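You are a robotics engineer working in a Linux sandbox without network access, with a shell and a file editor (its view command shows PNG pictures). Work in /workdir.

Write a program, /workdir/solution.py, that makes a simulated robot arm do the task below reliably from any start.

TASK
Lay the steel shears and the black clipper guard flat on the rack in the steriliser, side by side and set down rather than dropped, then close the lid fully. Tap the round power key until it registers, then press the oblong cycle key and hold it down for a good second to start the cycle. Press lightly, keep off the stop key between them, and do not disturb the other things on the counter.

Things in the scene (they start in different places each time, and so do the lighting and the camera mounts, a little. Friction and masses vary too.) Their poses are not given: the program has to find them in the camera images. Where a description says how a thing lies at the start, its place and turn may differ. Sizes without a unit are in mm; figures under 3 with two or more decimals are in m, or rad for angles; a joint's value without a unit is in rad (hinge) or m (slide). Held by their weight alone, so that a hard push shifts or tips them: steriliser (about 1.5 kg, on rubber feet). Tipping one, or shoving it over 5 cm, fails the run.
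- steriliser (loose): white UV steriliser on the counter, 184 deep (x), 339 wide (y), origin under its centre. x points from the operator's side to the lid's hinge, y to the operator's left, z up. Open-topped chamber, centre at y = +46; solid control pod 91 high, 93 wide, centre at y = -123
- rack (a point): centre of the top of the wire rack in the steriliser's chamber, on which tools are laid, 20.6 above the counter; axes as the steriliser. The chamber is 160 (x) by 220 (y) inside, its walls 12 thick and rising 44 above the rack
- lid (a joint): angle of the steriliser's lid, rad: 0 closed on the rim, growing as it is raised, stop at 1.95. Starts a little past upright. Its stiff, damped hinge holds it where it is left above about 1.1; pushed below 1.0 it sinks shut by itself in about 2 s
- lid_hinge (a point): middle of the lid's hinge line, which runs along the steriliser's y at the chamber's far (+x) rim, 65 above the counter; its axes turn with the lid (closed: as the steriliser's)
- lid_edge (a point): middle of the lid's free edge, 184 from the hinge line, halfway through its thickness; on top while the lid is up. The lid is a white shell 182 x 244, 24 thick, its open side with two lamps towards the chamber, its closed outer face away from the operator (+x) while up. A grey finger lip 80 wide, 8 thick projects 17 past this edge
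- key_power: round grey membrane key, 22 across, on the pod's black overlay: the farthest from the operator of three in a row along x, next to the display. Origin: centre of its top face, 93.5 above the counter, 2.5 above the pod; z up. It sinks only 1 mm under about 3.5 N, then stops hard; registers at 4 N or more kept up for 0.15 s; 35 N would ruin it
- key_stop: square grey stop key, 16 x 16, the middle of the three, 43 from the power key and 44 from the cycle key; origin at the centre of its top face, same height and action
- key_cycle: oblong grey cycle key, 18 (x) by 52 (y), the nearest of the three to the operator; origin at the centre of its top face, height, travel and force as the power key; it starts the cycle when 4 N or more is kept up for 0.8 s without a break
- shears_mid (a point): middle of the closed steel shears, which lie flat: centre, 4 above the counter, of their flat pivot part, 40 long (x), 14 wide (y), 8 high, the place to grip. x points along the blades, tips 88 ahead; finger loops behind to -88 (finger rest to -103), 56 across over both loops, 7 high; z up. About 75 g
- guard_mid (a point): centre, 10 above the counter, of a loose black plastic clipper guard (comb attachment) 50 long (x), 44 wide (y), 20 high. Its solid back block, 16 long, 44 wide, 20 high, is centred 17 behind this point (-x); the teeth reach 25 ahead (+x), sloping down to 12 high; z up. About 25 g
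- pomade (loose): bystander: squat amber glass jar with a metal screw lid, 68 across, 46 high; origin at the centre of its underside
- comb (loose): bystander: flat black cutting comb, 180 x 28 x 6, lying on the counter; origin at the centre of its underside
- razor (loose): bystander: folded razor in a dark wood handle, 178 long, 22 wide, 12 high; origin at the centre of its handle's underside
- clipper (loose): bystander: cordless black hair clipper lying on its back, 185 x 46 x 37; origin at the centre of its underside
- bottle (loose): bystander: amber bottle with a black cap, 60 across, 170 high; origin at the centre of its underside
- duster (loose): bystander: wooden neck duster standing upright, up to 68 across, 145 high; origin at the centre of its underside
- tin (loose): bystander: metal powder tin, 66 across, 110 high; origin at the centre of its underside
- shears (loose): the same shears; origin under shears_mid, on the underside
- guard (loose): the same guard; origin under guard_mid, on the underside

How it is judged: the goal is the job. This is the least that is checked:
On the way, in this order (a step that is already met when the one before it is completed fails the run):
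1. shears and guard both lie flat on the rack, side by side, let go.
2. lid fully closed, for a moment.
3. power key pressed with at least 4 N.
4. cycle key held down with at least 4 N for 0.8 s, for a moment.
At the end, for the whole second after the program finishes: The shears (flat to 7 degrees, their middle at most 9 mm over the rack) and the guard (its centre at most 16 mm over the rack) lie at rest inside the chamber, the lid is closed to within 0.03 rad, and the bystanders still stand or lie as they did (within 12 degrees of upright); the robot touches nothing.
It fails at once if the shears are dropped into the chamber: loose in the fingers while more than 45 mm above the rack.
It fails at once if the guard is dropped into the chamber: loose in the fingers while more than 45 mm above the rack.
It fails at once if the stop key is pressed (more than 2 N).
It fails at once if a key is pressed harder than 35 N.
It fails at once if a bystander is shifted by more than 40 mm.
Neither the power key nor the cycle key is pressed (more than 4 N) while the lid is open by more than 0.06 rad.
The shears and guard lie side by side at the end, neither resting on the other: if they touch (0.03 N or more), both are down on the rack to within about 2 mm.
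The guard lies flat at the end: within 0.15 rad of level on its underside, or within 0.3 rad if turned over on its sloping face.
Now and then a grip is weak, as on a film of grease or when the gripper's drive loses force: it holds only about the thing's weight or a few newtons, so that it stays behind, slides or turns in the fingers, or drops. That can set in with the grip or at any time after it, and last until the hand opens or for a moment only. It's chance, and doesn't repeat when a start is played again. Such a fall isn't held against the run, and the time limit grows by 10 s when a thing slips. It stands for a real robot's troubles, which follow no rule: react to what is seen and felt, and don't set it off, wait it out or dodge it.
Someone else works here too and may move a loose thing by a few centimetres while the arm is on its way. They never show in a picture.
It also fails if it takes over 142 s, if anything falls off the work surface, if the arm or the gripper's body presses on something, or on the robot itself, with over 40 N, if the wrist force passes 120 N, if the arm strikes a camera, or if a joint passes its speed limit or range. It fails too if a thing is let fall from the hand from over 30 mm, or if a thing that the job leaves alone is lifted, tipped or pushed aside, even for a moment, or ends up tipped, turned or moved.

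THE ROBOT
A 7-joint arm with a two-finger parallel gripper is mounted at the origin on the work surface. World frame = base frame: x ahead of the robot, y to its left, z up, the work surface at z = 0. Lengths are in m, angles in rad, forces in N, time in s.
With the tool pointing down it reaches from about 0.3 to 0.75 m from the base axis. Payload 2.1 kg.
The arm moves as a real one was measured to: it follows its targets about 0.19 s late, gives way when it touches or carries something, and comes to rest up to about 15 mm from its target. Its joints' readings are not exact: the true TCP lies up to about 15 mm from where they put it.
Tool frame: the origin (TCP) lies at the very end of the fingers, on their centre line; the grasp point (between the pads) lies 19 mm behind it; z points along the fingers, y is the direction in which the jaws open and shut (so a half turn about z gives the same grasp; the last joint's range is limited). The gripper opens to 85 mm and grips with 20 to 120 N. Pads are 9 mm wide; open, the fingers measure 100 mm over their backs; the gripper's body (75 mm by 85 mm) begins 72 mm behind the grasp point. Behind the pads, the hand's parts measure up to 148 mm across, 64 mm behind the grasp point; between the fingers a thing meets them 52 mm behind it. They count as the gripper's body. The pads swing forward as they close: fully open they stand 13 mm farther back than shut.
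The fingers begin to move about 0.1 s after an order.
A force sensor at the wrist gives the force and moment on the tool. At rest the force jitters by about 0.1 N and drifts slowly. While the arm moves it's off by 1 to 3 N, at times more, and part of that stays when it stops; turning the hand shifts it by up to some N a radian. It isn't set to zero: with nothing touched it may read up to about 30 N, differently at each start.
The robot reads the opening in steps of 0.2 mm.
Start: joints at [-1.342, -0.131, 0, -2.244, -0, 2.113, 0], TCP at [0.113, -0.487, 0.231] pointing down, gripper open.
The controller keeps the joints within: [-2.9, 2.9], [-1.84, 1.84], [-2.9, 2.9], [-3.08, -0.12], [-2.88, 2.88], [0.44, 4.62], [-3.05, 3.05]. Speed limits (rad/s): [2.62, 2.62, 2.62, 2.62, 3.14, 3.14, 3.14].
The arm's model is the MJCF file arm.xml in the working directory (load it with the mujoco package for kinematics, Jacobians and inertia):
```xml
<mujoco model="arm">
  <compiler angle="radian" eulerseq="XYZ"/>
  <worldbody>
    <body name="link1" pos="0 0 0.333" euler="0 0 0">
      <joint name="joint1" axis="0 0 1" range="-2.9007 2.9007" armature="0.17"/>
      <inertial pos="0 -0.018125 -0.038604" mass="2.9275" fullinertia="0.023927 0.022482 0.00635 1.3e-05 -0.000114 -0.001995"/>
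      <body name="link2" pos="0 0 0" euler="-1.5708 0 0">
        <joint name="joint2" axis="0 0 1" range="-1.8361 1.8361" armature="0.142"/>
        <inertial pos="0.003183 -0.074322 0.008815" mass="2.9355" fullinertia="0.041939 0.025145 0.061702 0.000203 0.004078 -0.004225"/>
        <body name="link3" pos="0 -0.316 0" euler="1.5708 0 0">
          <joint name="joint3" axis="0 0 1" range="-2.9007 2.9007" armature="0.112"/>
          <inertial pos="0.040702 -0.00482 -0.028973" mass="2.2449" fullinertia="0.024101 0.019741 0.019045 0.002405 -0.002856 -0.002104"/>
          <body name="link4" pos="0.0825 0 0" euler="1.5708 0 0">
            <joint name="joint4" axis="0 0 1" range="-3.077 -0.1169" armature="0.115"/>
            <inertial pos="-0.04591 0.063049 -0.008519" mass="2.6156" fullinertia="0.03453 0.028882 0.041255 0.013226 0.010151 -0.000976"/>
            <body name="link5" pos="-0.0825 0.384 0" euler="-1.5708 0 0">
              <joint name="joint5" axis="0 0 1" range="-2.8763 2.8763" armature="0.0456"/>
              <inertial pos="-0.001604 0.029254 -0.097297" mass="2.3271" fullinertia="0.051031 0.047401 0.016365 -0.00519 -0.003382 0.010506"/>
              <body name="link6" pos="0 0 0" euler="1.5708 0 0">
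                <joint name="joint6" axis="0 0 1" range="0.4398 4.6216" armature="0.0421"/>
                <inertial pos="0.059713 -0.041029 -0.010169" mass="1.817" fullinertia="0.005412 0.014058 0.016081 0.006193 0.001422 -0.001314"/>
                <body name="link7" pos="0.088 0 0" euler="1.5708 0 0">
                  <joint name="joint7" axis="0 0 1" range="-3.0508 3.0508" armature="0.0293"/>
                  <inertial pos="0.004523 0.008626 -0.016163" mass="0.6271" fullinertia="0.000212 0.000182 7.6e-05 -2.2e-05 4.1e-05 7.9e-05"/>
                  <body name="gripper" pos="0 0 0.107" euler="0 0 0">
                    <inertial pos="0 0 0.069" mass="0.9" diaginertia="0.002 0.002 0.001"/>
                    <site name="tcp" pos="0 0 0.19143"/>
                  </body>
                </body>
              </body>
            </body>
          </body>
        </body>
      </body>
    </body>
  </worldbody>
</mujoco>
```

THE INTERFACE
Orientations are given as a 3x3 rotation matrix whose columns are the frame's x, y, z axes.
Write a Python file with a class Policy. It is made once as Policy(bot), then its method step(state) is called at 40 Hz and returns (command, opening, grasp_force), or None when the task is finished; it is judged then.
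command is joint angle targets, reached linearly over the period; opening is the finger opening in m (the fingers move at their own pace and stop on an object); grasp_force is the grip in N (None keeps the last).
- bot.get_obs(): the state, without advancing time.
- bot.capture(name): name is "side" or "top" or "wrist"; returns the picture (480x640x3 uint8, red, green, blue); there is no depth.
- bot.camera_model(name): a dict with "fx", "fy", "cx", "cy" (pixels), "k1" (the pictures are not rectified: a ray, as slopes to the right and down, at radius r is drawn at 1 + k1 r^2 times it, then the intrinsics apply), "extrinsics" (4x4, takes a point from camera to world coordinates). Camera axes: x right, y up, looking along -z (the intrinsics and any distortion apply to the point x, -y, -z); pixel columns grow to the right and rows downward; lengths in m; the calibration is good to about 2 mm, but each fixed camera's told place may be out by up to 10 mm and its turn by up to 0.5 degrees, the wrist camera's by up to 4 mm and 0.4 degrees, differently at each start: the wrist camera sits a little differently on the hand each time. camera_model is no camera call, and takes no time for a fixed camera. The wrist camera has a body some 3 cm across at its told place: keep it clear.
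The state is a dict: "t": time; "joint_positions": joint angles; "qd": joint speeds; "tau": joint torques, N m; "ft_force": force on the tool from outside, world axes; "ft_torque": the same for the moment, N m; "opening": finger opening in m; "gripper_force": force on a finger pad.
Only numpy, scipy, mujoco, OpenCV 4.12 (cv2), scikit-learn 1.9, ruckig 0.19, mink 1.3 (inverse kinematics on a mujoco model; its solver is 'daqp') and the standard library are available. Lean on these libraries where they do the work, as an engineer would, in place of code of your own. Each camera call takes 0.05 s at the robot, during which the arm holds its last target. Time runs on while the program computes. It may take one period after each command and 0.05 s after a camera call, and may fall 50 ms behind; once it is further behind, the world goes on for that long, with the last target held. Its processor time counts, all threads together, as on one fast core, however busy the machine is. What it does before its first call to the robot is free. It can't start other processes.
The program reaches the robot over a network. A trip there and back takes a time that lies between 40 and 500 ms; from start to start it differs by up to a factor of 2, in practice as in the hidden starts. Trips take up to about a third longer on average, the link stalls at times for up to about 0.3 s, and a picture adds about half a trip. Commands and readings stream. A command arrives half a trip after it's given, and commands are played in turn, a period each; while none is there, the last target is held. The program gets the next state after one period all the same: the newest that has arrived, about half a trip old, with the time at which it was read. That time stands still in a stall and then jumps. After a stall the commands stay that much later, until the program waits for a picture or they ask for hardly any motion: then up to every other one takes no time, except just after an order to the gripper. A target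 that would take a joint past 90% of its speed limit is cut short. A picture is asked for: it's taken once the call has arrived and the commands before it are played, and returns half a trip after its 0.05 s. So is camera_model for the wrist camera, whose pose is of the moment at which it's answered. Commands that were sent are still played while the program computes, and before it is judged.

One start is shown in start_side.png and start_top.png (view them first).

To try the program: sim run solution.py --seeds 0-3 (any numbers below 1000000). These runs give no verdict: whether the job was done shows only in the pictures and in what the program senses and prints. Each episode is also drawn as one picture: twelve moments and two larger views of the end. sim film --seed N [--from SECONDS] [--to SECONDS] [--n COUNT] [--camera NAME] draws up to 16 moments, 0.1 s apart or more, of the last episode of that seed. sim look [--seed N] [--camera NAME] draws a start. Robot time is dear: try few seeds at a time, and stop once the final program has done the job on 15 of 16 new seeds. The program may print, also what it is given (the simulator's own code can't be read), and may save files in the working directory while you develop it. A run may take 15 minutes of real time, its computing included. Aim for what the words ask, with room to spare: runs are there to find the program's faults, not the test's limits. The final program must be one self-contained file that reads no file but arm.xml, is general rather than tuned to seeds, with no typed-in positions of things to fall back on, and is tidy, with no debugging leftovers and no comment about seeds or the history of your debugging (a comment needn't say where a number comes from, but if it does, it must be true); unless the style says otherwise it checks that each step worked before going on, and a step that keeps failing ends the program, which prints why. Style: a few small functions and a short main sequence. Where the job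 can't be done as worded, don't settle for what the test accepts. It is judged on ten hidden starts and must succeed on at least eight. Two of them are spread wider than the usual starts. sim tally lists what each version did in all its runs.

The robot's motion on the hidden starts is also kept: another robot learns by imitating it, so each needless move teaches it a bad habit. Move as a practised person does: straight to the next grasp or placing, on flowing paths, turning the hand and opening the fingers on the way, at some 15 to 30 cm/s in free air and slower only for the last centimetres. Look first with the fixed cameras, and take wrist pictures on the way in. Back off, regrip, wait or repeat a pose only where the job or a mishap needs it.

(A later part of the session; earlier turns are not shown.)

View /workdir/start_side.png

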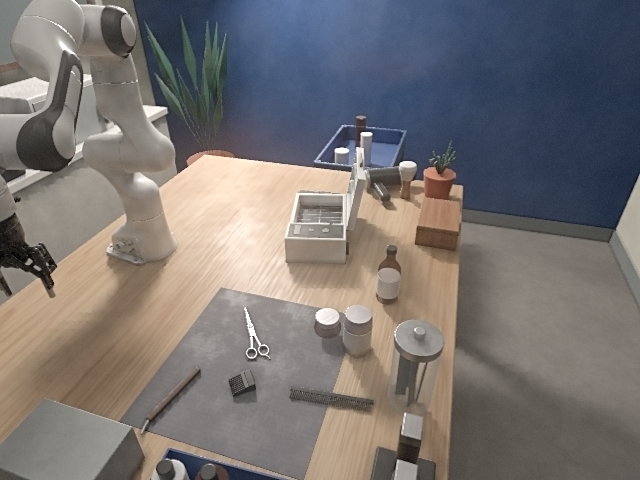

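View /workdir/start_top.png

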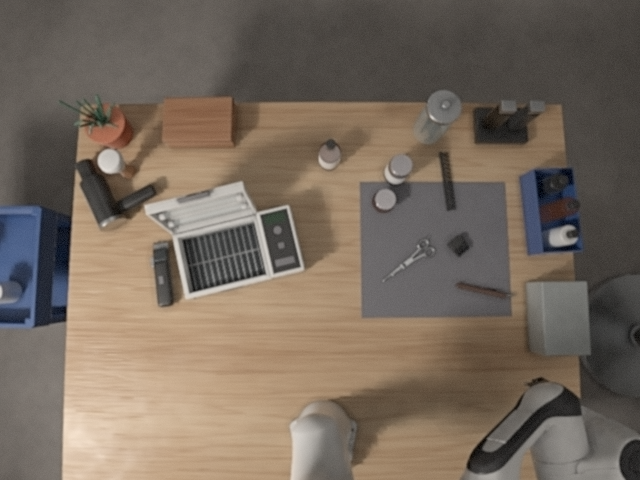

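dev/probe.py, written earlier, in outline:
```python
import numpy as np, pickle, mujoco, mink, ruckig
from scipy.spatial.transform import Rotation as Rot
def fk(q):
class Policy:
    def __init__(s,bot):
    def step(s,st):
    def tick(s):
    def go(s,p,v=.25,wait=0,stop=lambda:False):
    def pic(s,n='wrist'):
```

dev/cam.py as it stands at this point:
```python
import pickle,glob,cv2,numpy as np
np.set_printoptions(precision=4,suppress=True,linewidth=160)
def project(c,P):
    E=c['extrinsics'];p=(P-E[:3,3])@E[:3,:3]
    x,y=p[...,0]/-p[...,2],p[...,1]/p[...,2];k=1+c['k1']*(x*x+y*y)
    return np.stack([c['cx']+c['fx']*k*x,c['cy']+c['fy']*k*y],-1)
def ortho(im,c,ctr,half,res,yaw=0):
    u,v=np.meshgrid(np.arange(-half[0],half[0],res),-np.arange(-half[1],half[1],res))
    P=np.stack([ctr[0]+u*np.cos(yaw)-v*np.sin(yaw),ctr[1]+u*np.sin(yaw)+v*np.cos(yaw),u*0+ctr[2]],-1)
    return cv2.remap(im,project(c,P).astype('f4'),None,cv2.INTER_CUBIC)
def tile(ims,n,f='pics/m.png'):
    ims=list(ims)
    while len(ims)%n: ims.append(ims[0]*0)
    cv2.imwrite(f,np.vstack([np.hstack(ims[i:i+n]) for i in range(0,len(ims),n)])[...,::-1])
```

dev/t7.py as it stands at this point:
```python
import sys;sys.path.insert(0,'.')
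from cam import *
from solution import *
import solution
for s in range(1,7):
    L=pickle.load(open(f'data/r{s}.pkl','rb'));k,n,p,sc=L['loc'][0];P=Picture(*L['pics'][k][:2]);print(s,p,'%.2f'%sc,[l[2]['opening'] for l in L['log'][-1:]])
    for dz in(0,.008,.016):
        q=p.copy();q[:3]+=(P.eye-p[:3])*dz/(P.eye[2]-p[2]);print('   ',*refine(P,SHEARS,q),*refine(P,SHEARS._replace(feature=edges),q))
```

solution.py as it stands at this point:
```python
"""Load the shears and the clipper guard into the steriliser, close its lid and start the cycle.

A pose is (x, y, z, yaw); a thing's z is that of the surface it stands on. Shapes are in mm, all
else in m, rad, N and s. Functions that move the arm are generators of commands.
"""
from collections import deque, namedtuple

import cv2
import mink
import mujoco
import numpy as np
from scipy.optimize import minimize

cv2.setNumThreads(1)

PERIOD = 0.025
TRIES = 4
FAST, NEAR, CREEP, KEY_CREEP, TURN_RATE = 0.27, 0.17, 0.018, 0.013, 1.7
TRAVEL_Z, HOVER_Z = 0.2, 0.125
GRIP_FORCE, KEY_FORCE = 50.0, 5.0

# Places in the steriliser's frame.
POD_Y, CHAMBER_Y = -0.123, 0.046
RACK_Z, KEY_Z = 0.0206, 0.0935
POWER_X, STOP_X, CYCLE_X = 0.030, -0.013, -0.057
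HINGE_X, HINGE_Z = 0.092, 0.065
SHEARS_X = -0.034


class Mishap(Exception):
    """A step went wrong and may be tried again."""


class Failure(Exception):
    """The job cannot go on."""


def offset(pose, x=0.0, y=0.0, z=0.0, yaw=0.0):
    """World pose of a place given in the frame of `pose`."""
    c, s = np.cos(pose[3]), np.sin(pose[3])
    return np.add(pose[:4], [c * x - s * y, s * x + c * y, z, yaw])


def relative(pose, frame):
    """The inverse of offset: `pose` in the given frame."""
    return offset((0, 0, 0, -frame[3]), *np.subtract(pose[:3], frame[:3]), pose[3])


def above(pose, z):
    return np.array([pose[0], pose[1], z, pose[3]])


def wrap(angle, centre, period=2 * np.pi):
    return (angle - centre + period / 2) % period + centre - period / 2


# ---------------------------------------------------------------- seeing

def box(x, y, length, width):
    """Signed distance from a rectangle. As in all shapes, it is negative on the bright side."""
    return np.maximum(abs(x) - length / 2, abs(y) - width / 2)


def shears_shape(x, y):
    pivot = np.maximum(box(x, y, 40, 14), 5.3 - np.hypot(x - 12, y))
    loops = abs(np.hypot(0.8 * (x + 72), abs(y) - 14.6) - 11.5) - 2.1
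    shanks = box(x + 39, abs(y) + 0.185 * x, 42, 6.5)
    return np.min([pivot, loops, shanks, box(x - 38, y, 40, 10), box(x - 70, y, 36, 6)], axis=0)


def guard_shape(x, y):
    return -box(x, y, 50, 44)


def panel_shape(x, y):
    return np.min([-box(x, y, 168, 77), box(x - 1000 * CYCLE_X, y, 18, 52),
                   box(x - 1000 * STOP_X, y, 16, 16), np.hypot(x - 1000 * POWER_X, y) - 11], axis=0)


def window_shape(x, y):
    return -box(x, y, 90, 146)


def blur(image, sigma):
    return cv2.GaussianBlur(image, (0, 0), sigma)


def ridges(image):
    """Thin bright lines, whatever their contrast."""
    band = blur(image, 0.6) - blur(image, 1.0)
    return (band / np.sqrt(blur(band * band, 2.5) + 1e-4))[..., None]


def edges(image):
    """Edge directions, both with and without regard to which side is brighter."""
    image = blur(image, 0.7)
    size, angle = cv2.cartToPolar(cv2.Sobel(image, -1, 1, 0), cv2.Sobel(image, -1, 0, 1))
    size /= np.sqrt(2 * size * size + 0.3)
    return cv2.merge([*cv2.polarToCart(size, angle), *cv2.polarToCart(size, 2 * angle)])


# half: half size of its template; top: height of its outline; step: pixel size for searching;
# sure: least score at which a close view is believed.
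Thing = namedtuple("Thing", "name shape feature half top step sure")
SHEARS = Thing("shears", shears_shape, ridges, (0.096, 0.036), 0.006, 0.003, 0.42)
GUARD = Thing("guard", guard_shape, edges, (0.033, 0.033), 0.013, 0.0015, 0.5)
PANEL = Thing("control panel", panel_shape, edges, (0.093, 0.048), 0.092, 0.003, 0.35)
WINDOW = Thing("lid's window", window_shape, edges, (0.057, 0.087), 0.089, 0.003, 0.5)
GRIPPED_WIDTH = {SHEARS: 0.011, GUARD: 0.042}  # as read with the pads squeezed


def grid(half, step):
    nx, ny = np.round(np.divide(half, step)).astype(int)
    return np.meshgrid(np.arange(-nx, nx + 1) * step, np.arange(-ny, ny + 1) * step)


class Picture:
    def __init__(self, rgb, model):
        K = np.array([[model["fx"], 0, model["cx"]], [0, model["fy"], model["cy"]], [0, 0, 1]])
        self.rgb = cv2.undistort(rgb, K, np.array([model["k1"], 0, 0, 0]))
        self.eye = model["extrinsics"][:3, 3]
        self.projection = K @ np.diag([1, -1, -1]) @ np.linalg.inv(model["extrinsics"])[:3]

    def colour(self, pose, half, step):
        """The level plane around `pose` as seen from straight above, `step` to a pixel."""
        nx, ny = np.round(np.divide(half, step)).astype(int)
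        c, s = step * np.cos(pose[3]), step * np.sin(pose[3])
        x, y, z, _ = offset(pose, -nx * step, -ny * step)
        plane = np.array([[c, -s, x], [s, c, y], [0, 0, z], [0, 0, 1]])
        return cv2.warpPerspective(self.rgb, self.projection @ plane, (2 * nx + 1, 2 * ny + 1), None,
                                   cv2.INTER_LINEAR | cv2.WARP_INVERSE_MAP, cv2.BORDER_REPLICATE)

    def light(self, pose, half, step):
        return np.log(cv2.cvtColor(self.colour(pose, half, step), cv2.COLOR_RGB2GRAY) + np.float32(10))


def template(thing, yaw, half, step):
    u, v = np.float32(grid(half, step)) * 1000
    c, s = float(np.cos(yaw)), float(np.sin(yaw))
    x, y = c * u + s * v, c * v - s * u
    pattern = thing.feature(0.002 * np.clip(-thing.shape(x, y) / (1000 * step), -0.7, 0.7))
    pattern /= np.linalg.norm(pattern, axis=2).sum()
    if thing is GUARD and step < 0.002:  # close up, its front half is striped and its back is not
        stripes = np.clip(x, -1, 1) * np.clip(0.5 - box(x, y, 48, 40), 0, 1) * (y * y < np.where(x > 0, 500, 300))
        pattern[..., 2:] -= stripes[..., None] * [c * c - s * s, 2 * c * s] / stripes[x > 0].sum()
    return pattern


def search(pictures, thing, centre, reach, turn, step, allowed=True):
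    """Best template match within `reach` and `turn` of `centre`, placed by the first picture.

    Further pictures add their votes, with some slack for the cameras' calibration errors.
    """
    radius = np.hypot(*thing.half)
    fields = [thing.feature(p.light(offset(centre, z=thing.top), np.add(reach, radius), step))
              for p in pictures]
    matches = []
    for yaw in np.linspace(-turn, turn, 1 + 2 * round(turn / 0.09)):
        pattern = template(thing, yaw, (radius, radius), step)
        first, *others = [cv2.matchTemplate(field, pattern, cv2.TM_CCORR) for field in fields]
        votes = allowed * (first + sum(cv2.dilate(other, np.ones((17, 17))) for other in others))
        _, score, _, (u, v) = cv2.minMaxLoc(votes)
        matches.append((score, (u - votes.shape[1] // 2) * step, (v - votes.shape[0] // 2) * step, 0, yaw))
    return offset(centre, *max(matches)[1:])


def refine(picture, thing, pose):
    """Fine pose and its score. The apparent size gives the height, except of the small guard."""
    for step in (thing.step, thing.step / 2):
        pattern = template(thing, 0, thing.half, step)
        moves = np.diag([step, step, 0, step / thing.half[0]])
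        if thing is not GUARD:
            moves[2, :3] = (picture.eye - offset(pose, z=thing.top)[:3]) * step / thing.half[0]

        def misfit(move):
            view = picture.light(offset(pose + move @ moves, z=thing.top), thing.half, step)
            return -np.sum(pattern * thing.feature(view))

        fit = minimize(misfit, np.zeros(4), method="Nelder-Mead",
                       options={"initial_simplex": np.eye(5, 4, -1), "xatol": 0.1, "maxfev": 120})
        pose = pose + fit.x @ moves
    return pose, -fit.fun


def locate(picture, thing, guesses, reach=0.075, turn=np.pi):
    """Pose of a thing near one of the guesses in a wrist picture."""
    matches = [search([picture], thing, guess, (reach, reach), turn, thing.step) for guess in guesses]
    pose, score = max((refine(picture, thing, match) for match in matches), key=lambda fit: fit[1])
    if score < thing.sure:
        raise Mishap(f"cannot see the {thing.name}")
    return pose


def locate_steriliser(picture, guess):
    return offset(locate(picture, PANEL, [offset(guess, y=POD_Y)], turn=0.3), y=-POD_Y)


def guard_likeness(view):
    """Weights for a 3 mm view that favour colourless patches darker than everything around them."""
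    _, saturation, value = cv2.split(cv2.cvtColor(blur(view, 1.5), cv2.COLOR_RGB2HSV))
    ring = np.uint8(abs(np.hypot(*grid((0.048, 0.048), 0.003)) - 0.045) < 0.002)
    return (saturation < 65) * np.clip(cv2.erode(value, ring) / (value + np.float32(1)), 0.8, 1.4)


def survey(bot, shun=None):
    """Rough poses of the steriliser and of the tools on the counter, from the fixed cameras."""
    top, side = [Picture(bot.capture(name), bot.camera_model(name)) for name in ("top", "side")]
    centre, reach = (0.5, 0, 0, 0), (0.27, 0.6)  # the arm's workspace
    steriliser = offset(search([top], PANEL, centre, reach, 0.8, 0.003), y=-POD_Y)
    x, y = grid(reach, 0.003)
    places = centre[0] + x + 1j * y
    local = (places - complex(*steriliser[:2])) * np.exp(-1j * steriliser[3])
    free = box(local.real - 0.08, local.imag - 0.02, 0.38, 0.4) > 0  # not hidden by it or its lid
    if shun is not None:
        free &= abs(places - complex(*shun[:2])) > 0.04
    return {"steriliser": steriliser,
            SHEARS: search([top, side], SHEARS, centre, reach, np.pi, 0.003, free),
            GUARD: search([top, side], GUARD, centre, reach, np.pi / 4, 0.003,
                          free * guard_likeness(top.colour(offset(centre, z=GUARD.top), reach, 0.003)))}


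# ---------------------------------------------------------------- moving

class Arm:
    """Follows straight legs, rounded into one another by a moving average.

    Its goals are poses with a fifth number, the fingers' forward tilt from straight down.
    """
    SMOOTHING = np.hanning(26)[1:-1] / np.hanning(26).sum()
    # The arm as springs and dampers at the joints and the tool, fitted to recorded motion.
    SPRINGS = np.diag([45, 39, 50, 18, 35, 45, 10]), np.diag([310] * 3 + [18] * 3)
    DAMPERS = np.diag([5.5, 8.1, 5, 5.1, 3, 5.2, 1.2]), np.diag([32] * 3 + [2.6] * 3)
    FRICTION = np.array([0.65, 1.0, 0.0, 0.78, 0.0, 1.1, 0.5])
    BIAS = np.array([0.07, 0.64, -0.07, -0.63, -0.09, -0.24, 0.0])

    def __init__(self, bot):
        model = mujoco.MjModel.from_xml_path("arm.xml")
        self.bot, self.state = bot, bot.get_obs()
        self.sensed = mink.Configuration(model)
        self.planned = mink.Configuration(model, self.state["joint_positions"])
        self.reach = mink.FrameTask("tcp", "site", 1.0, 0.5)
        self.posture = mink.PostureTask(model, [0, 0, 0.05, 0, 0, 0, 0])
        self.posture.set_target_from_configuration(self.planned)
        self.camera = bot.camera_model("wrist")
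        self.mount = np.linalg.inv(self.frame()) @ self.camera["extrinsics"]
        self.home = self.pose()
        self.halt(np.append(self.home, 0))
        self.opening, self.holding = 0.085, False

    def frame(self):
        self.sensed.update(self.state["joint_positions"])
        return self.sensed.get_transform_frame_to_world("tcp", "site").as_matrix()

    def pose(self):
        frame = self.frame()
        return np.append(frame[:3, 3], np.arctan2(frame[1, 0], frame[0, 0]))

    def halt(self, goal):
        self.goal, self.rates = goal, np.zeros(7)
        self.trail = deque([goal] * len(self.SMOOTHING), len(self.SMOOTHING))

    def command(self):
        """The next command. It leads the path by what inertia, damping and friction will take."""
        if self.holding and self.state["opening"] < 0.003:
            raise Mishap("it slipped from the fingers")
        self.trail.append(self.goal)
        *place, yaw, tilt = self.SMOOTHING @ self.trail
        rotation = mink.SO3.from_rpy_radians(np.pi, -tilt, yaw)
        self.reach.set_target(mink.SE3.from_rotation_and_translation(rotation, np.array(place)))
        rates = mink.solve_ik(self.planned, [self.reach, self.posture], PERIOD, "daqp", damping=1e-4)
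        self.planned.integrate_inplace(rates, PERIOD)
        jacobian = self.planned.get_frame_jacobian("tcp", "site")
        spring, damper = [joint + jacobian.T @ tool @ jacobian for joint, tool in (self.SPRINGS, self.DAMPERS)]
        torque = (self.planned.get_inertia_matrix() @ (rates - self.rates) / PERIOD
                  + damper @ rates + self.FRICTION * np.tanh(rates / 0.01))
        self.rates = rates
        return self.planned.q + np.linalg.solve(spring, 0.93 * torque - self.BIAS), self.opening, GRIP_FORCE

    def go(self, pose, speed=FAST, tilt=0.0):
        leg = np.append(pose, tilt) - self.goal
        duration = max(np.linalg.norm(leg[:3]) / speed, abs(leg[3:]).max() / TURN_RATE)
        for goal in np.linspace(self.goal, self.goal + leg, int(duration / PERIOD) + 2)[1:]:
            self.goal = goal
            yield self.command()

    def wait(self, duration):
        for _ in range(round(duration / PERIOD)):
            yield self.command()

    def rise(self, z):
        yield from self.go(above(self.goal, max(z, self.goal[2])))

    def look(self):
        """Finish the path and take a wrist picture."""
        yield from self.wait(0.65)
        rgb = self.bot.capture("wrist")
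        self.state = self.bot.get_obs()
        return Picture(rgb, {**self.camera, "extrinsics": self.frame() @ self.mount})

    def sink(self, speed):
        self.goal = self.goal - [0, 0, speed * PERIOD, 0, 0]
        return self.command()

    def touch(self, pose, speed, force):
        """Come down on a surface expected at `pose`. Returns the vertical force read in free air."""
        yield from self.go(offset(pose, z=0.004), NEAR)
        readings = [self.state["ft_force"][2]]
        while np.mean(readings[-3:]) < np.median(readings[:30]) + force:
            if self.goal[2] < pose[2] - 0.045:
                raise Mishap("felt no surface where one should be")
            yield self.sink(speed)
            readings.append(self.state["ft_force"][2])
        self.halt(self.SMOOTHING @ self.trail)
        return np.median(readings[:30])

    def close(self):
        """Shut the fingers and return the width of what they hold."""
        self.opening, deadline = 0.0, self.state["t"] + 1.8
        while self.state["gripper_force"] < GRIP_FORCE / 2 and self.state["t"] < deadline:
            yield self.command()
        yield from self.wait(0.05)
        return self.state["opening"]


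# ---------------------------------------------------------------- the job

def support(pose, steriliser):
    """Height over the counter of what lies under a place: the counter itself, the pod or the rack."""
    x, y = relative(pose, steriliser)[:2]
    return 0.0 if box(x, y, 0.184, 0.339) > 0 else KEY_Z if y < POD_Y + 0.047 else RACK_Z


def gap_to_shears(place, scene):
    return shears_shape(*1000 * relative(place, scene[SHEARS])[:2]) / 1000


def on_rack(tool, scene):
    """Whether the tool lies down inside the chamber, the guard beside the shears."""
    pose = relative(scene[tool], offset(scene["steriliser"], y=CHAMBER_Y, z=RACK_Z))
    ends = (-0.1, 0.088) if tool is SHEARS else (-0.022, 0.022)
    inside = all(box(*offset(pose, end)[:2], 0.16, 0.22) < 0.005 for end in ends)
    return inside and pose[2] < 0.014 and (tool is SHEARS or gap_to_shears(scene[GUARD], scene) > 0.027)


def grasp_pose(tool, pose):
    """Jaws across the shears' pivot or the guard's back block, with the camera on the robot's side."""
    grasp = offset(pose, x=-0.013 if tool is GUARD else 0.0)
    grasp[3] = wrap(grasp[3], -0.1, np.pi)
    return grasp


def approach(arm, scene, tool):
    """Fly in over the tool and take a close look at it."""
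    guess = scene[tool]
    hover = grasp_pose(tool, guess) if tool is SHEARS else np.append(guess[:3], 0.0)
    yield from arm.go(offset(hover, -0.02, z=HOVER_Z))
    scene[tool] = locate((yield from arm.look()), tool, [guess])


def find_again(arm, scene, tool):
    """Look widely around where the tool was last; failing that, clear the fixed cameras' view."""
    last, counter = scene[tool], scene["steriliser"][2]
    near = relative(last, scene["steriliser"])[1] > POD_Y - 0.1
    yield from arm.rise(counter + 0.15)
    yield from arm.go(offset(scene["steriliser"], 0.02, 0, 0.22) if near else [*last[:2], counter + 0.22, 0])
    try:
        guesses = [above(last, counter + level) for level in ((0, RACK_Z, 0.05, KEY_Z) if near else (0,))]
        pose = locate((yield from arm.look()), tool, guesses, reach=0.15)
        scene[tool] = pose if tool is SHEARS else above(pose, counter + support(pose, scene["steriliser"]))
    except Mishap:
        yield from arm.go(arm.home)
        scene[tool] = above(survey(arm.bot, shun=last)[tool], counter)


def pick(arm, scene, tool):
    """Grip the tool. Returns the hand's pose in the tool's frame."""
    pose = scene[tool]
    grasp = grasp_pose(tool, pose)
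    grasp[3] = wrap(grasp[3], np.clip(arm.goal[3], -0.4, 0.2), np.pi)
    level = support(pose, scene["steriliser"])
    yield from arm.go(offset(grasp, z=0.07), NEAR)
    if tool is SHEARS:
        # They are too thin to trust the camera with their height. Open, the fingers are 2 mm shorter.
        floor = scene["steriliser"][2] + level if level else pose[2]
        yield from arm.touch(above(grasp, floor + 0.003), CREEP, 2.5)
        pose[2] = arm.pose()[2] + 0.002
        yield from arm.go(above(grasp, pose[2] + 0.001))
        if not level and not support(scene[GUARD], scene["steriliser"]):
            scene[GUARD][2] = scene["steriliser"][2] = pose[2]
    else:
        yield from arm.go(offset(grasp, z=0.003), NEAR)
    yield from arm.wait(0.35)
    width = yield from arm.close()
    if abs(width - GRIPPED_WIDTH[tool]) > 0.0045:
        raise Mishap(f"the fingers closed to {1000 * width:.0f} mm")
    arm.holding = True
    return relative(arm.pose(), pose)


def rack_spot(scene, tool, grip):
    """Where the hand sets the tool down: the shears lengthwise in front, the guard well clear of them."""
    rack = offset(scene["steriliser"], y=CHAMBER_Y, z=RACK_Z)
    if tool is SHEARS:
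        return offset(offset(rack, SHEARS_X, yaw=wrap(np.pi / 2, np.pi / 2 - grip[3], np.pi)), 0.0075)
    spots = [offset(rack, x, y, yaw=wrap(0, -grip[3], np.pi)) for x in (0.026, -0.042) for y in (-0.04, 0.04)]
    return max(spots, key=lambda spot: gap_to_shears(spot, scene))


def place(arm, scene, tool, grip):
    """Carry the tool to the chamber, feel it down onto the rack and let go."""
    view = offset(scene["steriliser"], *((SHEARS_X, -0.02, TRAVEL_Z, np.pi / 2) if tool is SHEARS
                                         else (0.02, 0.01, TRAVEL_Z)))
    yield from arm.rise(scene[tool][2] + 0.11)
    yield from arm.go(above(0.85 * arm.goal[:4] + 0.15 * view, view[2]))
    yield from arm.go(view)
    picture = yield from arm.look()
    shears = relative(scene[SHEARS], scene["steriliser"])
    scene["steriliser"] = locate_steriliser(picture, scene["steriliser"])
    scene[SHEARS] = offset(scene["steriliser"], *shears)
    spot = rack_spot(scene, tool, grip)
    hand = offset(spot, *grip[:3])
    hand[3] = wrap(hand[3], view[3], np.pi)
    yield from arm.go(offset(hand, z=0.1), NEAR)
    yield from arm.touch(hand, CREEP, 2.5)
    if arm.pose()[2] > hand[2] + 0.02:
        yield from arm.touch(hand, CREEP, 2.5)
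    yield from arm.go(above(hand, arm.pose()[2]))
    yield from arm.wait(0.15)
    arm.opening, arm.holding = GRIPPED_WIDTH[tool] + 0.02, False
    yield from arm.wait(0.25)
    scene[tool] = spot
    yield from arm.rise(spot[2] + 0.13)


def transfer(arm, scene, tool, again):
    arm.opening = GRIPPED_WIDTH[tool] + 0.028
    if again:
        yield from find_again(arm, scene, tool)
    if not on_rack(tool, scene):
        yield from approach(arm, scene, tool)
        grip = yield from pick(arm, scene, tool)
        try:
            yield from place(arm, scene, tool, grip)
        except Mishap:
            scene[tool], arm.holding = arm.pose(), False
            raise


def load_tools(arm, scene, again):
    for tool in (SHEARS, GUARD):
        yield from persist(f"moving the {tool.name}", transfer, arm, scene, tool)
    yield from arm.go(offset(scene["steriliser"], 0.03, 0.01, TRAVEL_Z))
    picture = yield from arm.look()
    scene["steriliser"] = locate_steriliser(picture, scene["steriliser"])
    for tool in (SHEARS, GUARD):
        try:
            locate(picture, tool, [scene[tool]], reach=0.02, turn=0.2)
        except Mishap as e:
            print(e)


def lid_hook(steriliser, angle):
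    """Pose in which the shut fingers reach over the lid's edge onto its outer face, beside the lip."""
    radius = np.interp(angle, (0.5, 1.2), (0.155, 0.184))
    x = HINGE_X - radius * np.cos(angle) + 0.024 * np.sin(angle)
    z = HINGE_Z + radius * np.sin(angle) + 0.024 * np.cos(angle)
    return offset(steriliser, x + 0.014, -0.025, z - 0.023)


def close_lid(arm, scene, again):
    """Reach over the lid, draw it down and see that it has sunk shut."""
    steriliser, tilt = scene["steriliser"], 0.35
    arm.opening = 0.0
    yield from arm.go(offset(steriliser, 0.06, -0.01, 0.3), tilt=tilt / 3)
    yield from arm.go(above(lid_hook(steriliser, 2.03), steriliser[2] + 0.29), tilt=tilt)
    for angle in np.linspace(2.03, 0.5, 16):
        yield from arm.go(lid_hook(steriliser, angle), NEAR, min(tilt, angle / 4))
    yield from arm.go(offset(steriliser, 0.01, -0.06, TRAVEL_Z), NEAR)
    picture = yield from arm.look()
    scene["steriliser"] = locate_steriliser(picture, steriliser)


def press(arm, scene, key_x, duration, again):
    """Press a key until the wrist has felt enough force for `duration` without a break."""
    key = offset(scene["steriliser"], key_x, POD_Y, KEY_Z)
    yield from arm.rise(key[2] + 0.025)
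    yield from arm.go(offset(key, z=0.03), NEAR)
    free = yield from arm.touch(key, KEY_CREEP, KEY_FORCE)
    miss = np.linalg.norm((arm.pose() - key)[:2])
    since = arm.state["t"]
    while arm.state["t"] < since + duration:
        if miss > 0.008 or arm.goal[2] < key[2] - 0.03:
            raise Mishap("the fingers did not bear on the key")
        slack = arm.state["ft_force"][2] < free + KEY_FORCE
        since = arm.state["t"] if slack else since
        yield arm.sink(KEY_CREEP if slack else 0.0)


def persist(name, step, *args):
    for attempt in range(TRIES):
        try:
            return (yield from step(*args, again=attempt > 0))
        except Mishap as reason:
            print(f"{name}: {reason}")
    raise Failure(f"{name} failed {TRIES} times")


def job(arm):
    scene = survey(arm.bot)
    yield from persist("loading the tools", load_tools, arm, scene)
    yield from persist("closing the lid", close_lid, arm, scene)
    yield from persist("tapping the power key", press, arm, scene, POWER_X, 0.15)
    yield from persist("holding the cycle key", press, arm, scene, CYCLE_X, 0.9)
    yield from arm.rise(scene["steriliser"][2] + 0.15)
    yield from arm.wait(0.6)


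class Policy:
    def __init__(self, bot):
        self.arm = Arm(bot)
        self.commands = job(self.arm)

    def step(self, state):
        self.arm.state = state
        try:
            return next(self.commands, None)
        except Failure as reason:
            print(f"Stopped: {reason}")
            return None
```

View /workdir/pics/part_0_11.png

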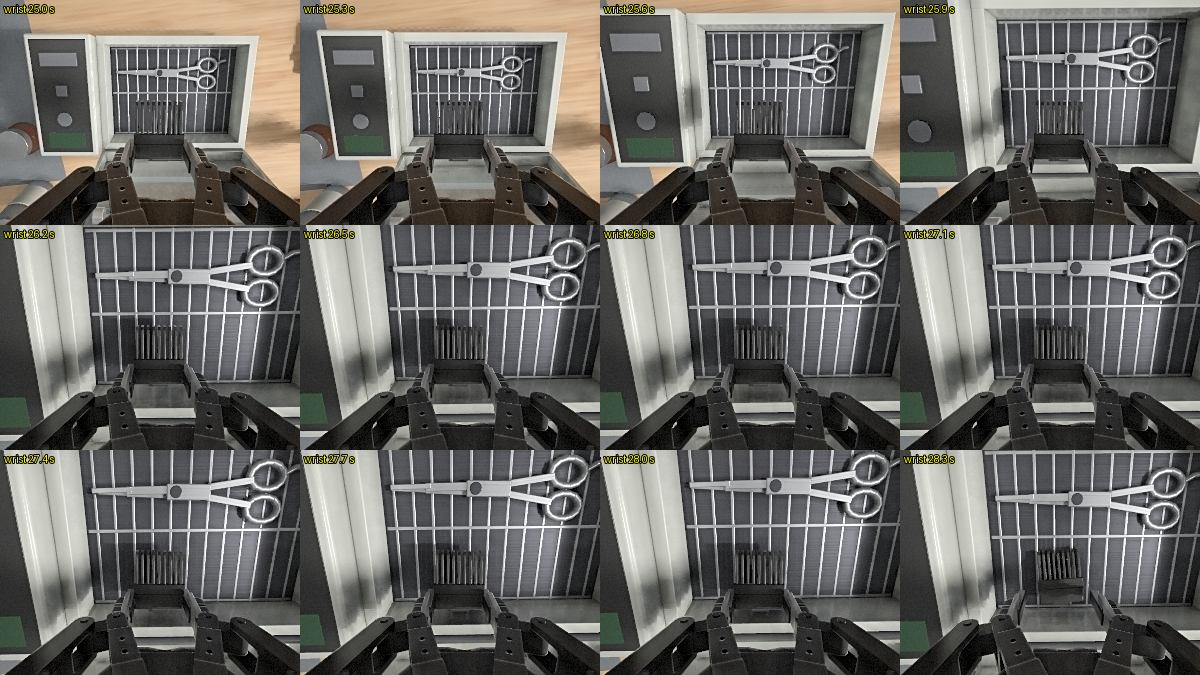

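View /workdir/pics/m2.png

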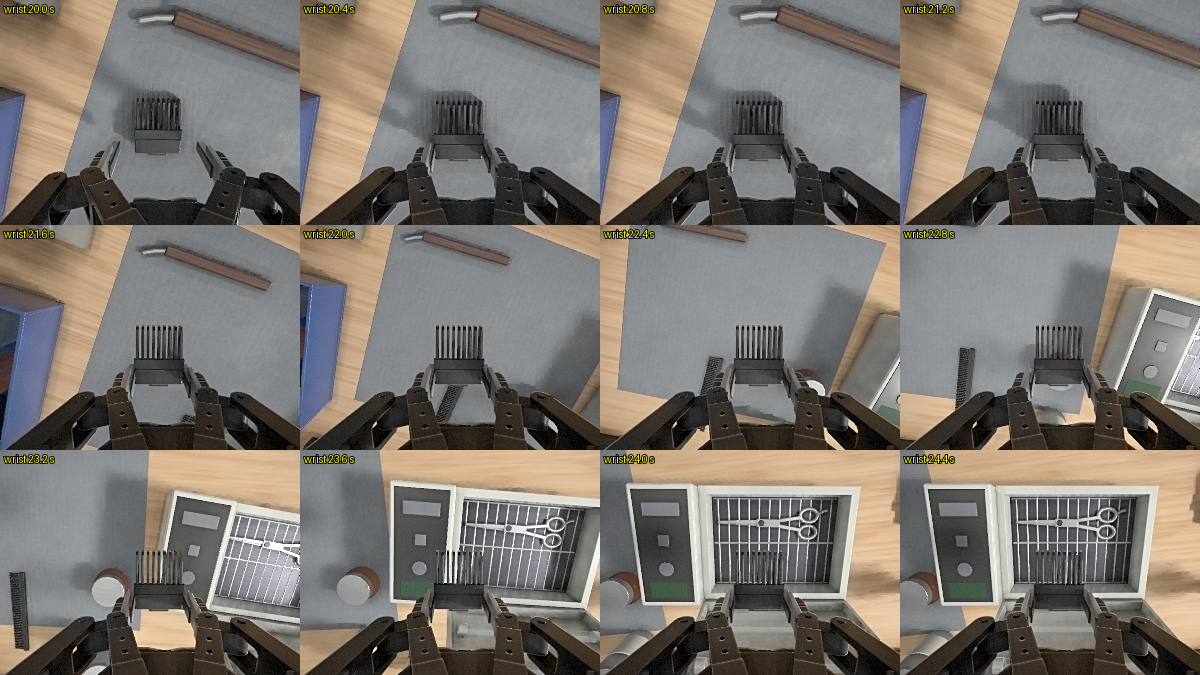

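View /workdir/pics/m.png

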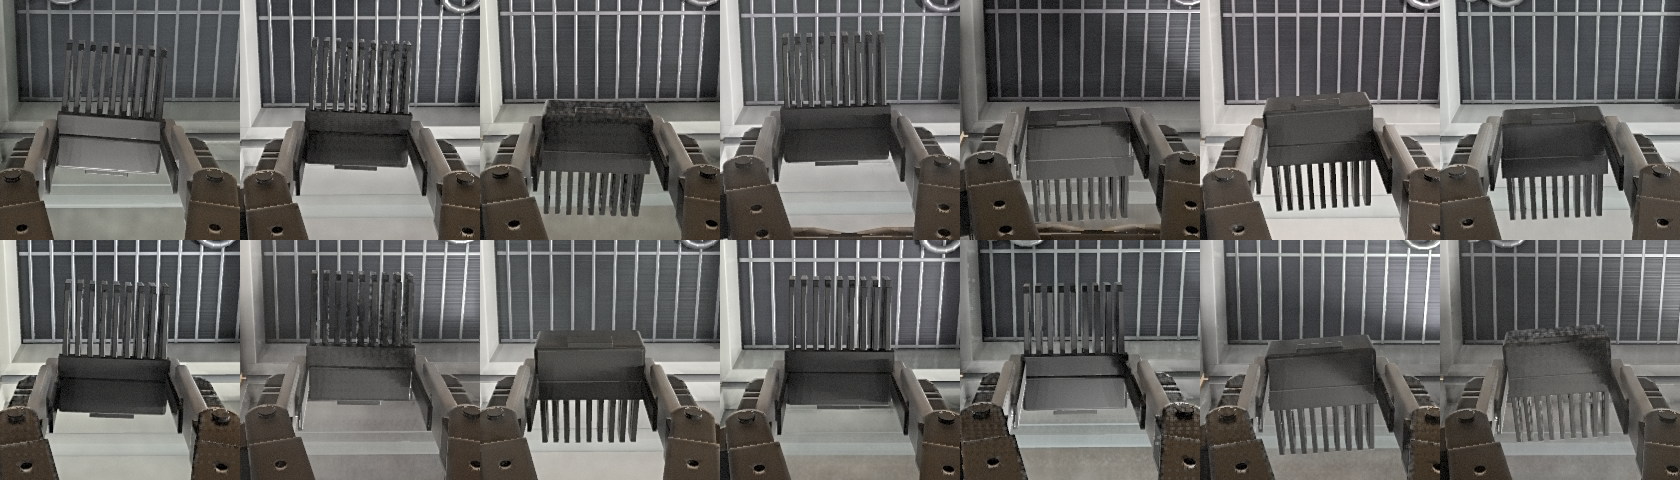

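```bash
cd /workdir; i=0; for a in "27.5 side" "27.5 top" "13.6 side" "13.6 top"; do set -- $a; f=$(sim film --seed 11 --from $1 --to $1 --n 1 --camera $2 | awk '{print $2}'); cp $f pics/f$i.png; i=$((i+1)); done; python - <<'E'
import cv2,numpy as np,pickle,sys
sys.path.insert(0,'dev')
from probe import fk
I=[cv2.imread(f'pics/f{i}.png') for i in range(4)];print(I[0].shape)
I=[cv2.resize(i,None,fx=900/i.shape[1],fy=900/i.shape[1],interpolation=cv2.INTER_CUBIC) for i in I]
cv2.imwrite('pics/m.png',np.vstack([np.hstack(I[:2]),np.hstack(I[2:])]))
L=pickle.load(open('data/r11.pkl','rb'))['log']
for k in(845,860,880,900):print((L[k][2]['ft_force']-L[780][2]['ft_force']).round(2),(L[k][2]['ft_torque']-L[780][2]['ft_torque']).round(2))
E
```

View /workdir/pics/m.png

```text
(450, 1200, 3)
[ 0.89 -1.07  8.04] [-0.41 -0.56 -0.04]
[ 0.76 -1.02  9.93] [-0.47 -0.67 -0.02]
[ 1.34 -1.19 10.87] [-0.54 -0.8  -0.02]
[ 1.82 -0.98 14.39] [-0.68 -1.07 -0.  ]
```

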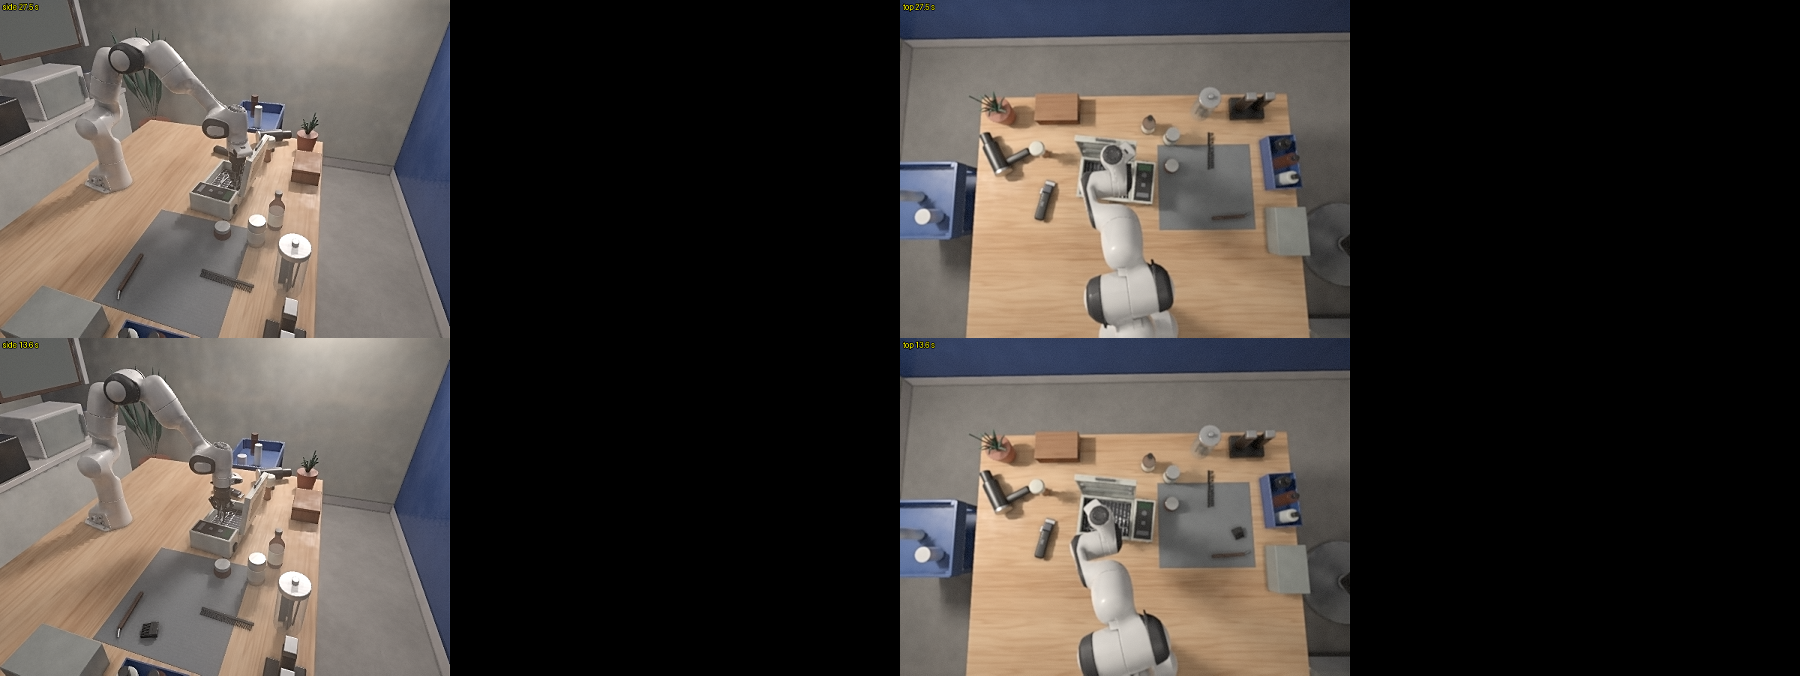

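```bash
cd /workdir; cat > dev/t9.py <<'E'
import sys;sys.path.insert(0,'.')
from cam import *
from solution import *
import solution as S
from multiprocessing import Pool
T0=S.template
def mk(v):
    wo,wb,wd,c0=v
    def feat(image):
        e=edges(image);fine=image-blur(image,1.2)
        size,angle=cv2.cartToPolar(cv2.Sobel(fine,-1,1,0),cv2.Sobel(fine,-1,0,1));size/=np.sqrt(size*size+c0)
        return np.dstack([e,*cv2.polarToCart(size,2*angle),size,np.clip((image-4.75)*3,0,1)])
    def tp(thing,yaw,half,step):
        u,v=np.float32(grid(half,step))*1000;c,s=float(np.cos(yaw)),float(np.sin(yaw));x,y=c*u+s*v,c*v-s*u
        o=T0(GUARD._replace(name='x'),yaw,half,step);m=lambda d:np.clip(.5-d/1.5,0,1)/np.clip(.5-d/1.5,0,1).sum()
        t,b,a=m(box(x-12,y,24,42)),m(box(x+11,y,22,38)),m(box(x,y,48,42))
        return np.float32(np.dstack([o*wo,-t*(c*c-s*s),-t*2*c*s,-wb*b,-wd*a]))
    return feat,tp
V=[(1,.5,0,.15),(1,1,0,.15),(1,.5,.5,.15),(1,1,.5,.15),(.5,1,.5,.15),(1,1,1,.15),(1,1,.5,.5),(1,.7,1,.05)]
def one(s):
    L=pickle.load(open(f'data/r{s}.pkl','rb'));Ps=[Picture(*p[:2]) for p in L['pics']];loc={(k,n[:2]):p for k,n,p,_ in L['loc']};st=offset(loc[6,'co'],y=.123);R=[];row=[]
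    for v in V:
        f,S.template=mk(v);th=S.GUARD=GUARD._replace(feature=f);r=[]
        for k,g,re in((4,loc[4,'gu'],.1),(6,offset(st,y=.046,z=.018),.11),(4,offset(loc[4,'gu'],.11),.075),(3,offset(st,y=.046,z=.018),.11)):
            p=search([Ps[k]],th,g,(re,re),3.14,.0015);sc0=np.sum(S.template(th,0,th.half,.0015)*f(Ps[k].light(offset(p,z=th.top),th.half,.0015)));r.append(sc0)
            if v==V[3]:row.append(Ps[k].colour(offset(p,z=th.top),(.04,.04),.0008))
        R.append(r)
    return R,np.hstack(row)
if __name__=='__main__':
    R=Pool(4).map(one,range(1,15));A=np.array([r[0] for r in R])
    for i,v in enumerate(V):print(v,np.sort(A[:,i,0])[[0,1,7]],np.sort(A[:,i,1])[[0,1,7]],np.sort(A[:,i,2])[[7,-2,-1]],np.sort(A[:,i,3])[[7,-2,-1]])
    tile([r[1] for r in R],4)
E
time python dev/t9.py
```

View /workdir/pics/m.png

```text
(1, 0.5, 0, 0.15) [0.661  0.7982 1.0135] [0.6986 0.7524 0.794 ] [0.3555 0.4464 0.4919] [0.6257 0.6445 0.6708]
(1, 1, 0, 0.15) [0.474  0.5274 0.7567] [0.3031 0.4139 0.4783] [0.2392 0.3377 0.3623] [0.2844 0.3076 0.3107]
(1, 0.5, 0.5, 0.15) [0.6935 0.7981 1.0126] [0.6985 0.7236 0.7914] [0.2883 0.3717 0.4652] [0.5654 0.6179 0.6212]
(1, 1, 0.5, 0.15) [0.4614 0.5273 0.7586] [0.3031 0.4097 0.4783] [0.095  0.2501 0.3116] [0.2118 0.2759 0.2954]
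(0.5, 1, 0.5, 0.15) [0.2692 0.3178 0.513 ] [0.2129 0.2291 0.3518] [0.0333 0.1679 0.1888] [0.0436 0.0846 0.1286]
(1, 1, 1, 0.15) [0.4774 0.5272 0.7558] [0.3031 0.3995 0.4783] [0.0582 0.2468 0.2866] [0.1518 0.2595 0.2832]
(1, 1, 0.5, 0.5) [0.5571 0.6093 0.849 ] [0.4146 0.5012 0.5847] [0.1798 0.3226 0.3894] [0.2573 0.3238 0.3494]
(1, 0.7, 1, 0.05) [0.5358 0.625  0.8394] [0.5076 0.5384 0.5892] [0.132  0.2458 0.2932] [0.3364 0.4427 0.4477]

real	1m44.560s
user	6m3.260s
sys	0m0.676s
```

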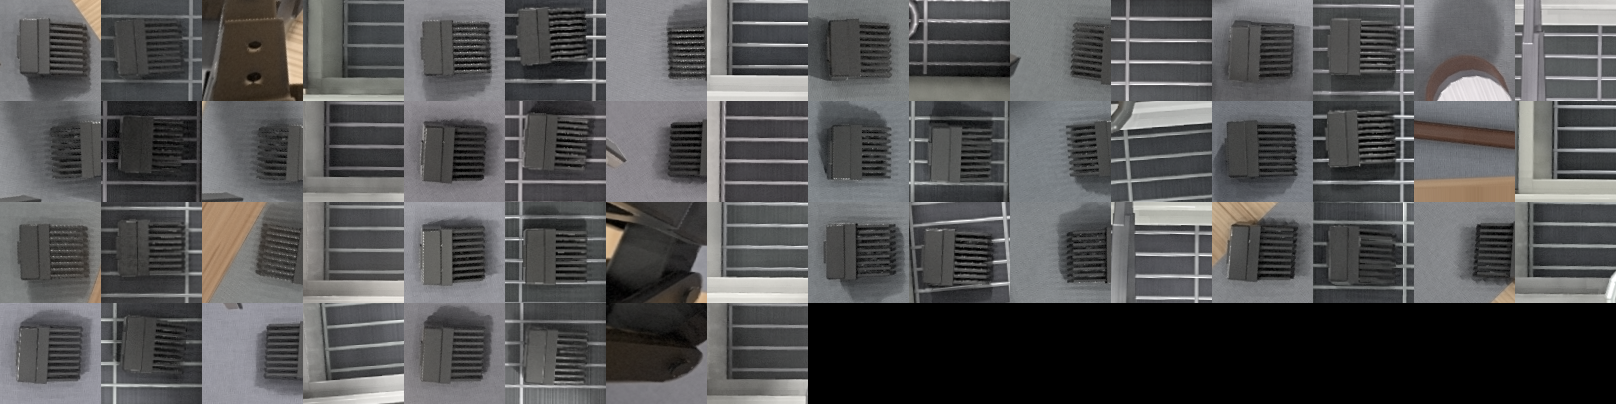

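```bash
cd /workdir; sed -i 's/round(turn \/ 0.09)/round(turn \/ (0.13 if thing is GUARD else 0.09))/' solution.py; python - <<'E'
s=open('dev/t9.py').read()
a=s.index('def mk');b=s.index('def one')
s=s[:a]+'''def mk(v):
    wo,wb,ws,wd=v
    def feat(image):
        e=edges(image);return np.dstack([e,np.hypot(e[...,0],e[...,1]),np.clip((image-4.5)*2,0,1)])
    def tp(thing,yaw,half,step):
        u,v=np.float32(grid(half,step))*1000;c,s=float(np.cos(yaw)),float(np.sin(yaw));x,y=c*u+s*v,c*v-s*u
        o=T0(GUARD._replace(name='x'),yaw,half,step);m=lambda d:np.clip(.5-d/1.5,0,1)/np.clip(.5-d/1.5,0,1).sum()
        t,b,a=m(box(x-12,y,24,42)),m(box(x+11,y,22,36)),m(box(x,y,48,42));st=t-ws*b
        return np.float32(np.dstack([o*wo,-wb*b,-wd*a])-st[...,None]*[0,0,c*c-s*s,2*c*s,0,0])
    return feat,tp
V=[(1,0,1,0),(1,.5,.5,0),(1,.7,1,0),(1,.7,1,.5),(1,1,1,0),(1,1,1,.5),(1,.5,.7,.5),(1,.7,1,1)]
'''+s[b:]
s=s.replace("if v==V[3]:","if v in(V[2],V[3]) and len(r)<3:")
open('dev/t9.py','w').write(s)
E
python dev/t9.py
```

View /workdir/pics/m.png

```text
(1, 0, 1, 0) [0.8452 0.942  1.1107] [0.8929 0.909  1.0088] [0.6111 0.6624 0.687 ] [0.8843 0.946  0.9747]
(1, 0.5, 0.5, 0) [0.5939 0.7163 0.8356] [0.5668 0.5887 0.6564] [0.3558 0.4077 0.4328] [0.5192 0.5736 0.5815]
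(1, 0.7, 1, 0) [0.6355 0.7478 0.8598] [0.5112 0.6009 0.6539] [0.2902 0.3897 0.3915] [0.5515 0.6288 0.637 ]
(1, 0.7, 1, 0.5) [0.6168 0.7453 0.8442] [0.4506 0.4936 0.6035] [0.1942 0.3405 0.3871] [0.3722 0.4266 0.4268]
(1, 1, 1, 0) [0.5457 0.6646 0.7721] [0.3921 0.4575 0.5269] [0.2237 0.2982 0.3329] [0.4266 0.4923 0.4997]
(1, 1, 1, 0.5) [0.527  0.6621 0.7423] [0.286  0.3972 0.4831] [0.1307 0.2685 0.2956] [0.2382 0.2925 0.2978]
(1, 0.5, 0.7, 0.5) [0.6158 0.7486 0.8584] [0.5331 0.5605 0.6457] [0.245  0.377  0.4374] [0.4249 0.4436 0.4517]
(1, 0.7, 1, 1) [0.5981 0.6915 0.8259] [0.4253 0.4902 0.561 ] [0.1836 0.3378 0.3845] [0.3032 0.3581 0.3862]
```

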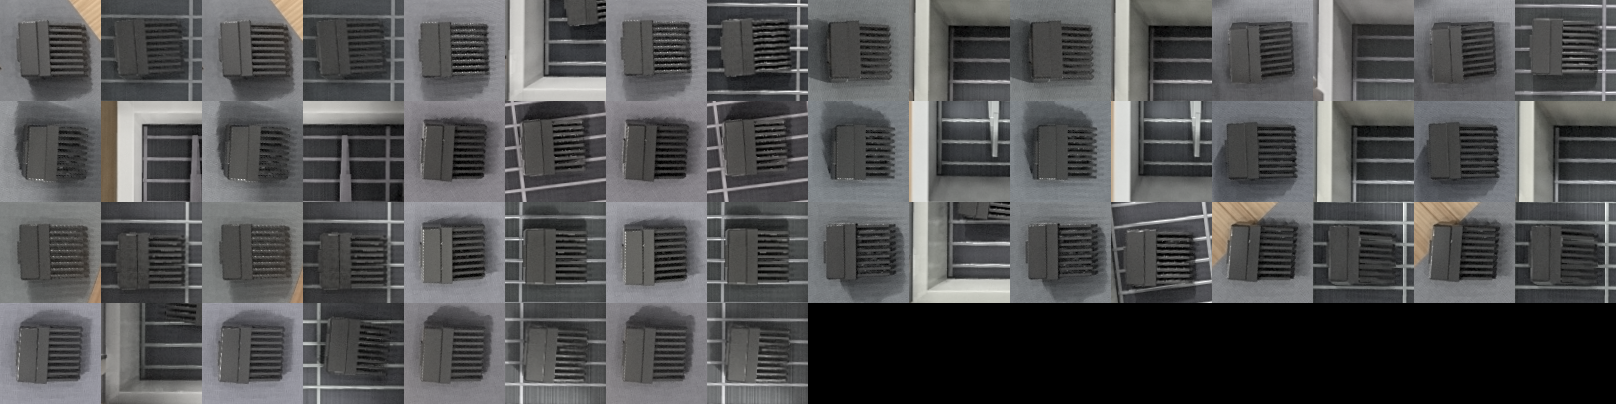

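```bash
cd /workdir; python - <<'E'
s=open('dev/t9.py').read()
a=s.index('def mk');b=s.index('def one')
s=s[:a]+'''def mk(v):
    wb,ws,wd,c0,lim=v
    def feat(image):
        e=edges(image);fine=image-blur(image,1.2);dark=np.clip((lim-blur(image,1.))*3,0,1)
        size,angle=cv2.cartToPolar(cv2.Sobel(fine,-1,1,0),cv2.Sobel(fine,-1,0,1));size/=np.sqrt(size*size+c0)
        return np.dstack([e,*cv2.polarToCart(size*dark,2*angle),np.maximum(size,wd*(1-dark))])
    def tp(thing,yaw,half,step):
        u,v=np.float32(grid(half,step))*1000;c,s=float(np.cos(yaw)),float(np.sin(yaw));x,y=c*u+s*v,c*v-s*u
        o=T0(GUARD._replace(name='x'),yaw,half,step);m=lambda d:np.clip(.5-d/1.5,0,1)/np.clip(.5-d/1.5,0,1).sum()
        t,b=m(box(x-12,y,24,42)),m(box(x+11,y,22,36));t=t-ws*b
        return np.float32(np.dstack([o,-t*(c*c-s*s),-t*2*c*s,-wb*b]))
    return feat,tp
V=[(.6,.5,0,.3,9),(.8,.3,0,.3,9),(.6,.5,1,.3,5.),(.8,.3,1,.3,5.),(.6,.3,1,.3,4.9),(.6,.3,1,.3,5.1),(.8,0,1,.3,5.),(.6,.3,1,.15,5.)]
'''+s[b:]
open('dev/t9.py','w').write(s)
E
python dev/t9.py
```

View /workdir/pics/m.png

```text
(0.6, 0.5, 0, 0.3, 9) [0.7522 0.9187 1.081 ] [0.6235 0.7161 0.7809] [0.3445 0.4151 0.4487] [0.6195 0.6784 0.6977]
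(0.8, 0.3, 0, 0.3, 9) [0.6457 0.7665 0.959 ] [0.4867 0.5609 0.6634] [0.3162 0.3926 0.4158] [0.4512 0.5143 0.5361]
(0.6, 0.5, 1, 0.3, 5.0) [0.7522 0.9187 1.0809] [0.6209 0.6771 0.7809] [0.2129 0.3179 0.3888] [0.4267 0.5054 0.5976]
(0.8, 0.3, 1, 0.3, 5.0) [0.6457 0.7665 0.9589] [0.4867 0.5609 0.6634] [0.1559 0.2898 0.3365] [0.2845 0.3703 0.4644]
(0.6, 0.3, 1, 0.3, 4.9) [0.7098 0.859  1.0295] [0.5879 0.6468 0.7532] [0.2147 0.3039 0.36  ] [0.3565 0.4708 0.4759]
(0.6, 0.3, 1, 0.3, 5.1) [0.7099 0.859  1.0453] [0.6034 0.6474 0.7532] [0.2529 0.3439 0.445 ] [0.4733 0.5469 0.5798]
(0.8, 0, 1, 0.3, 5.0) [0.5588 0.677  0.9054] [0.479  0.5773 0.6271] [0.1229 0.2924 0.3568] [0.3446 0.4448 0.4457]
(0.6, 0.3, 1, 0.15, 5.0) [0.6976 0.8473 1.0292] [0.5928 0.6207 0.7458] [0.1948 0.3106 0.3836] [0.4262 0.4993 0.5679]
```

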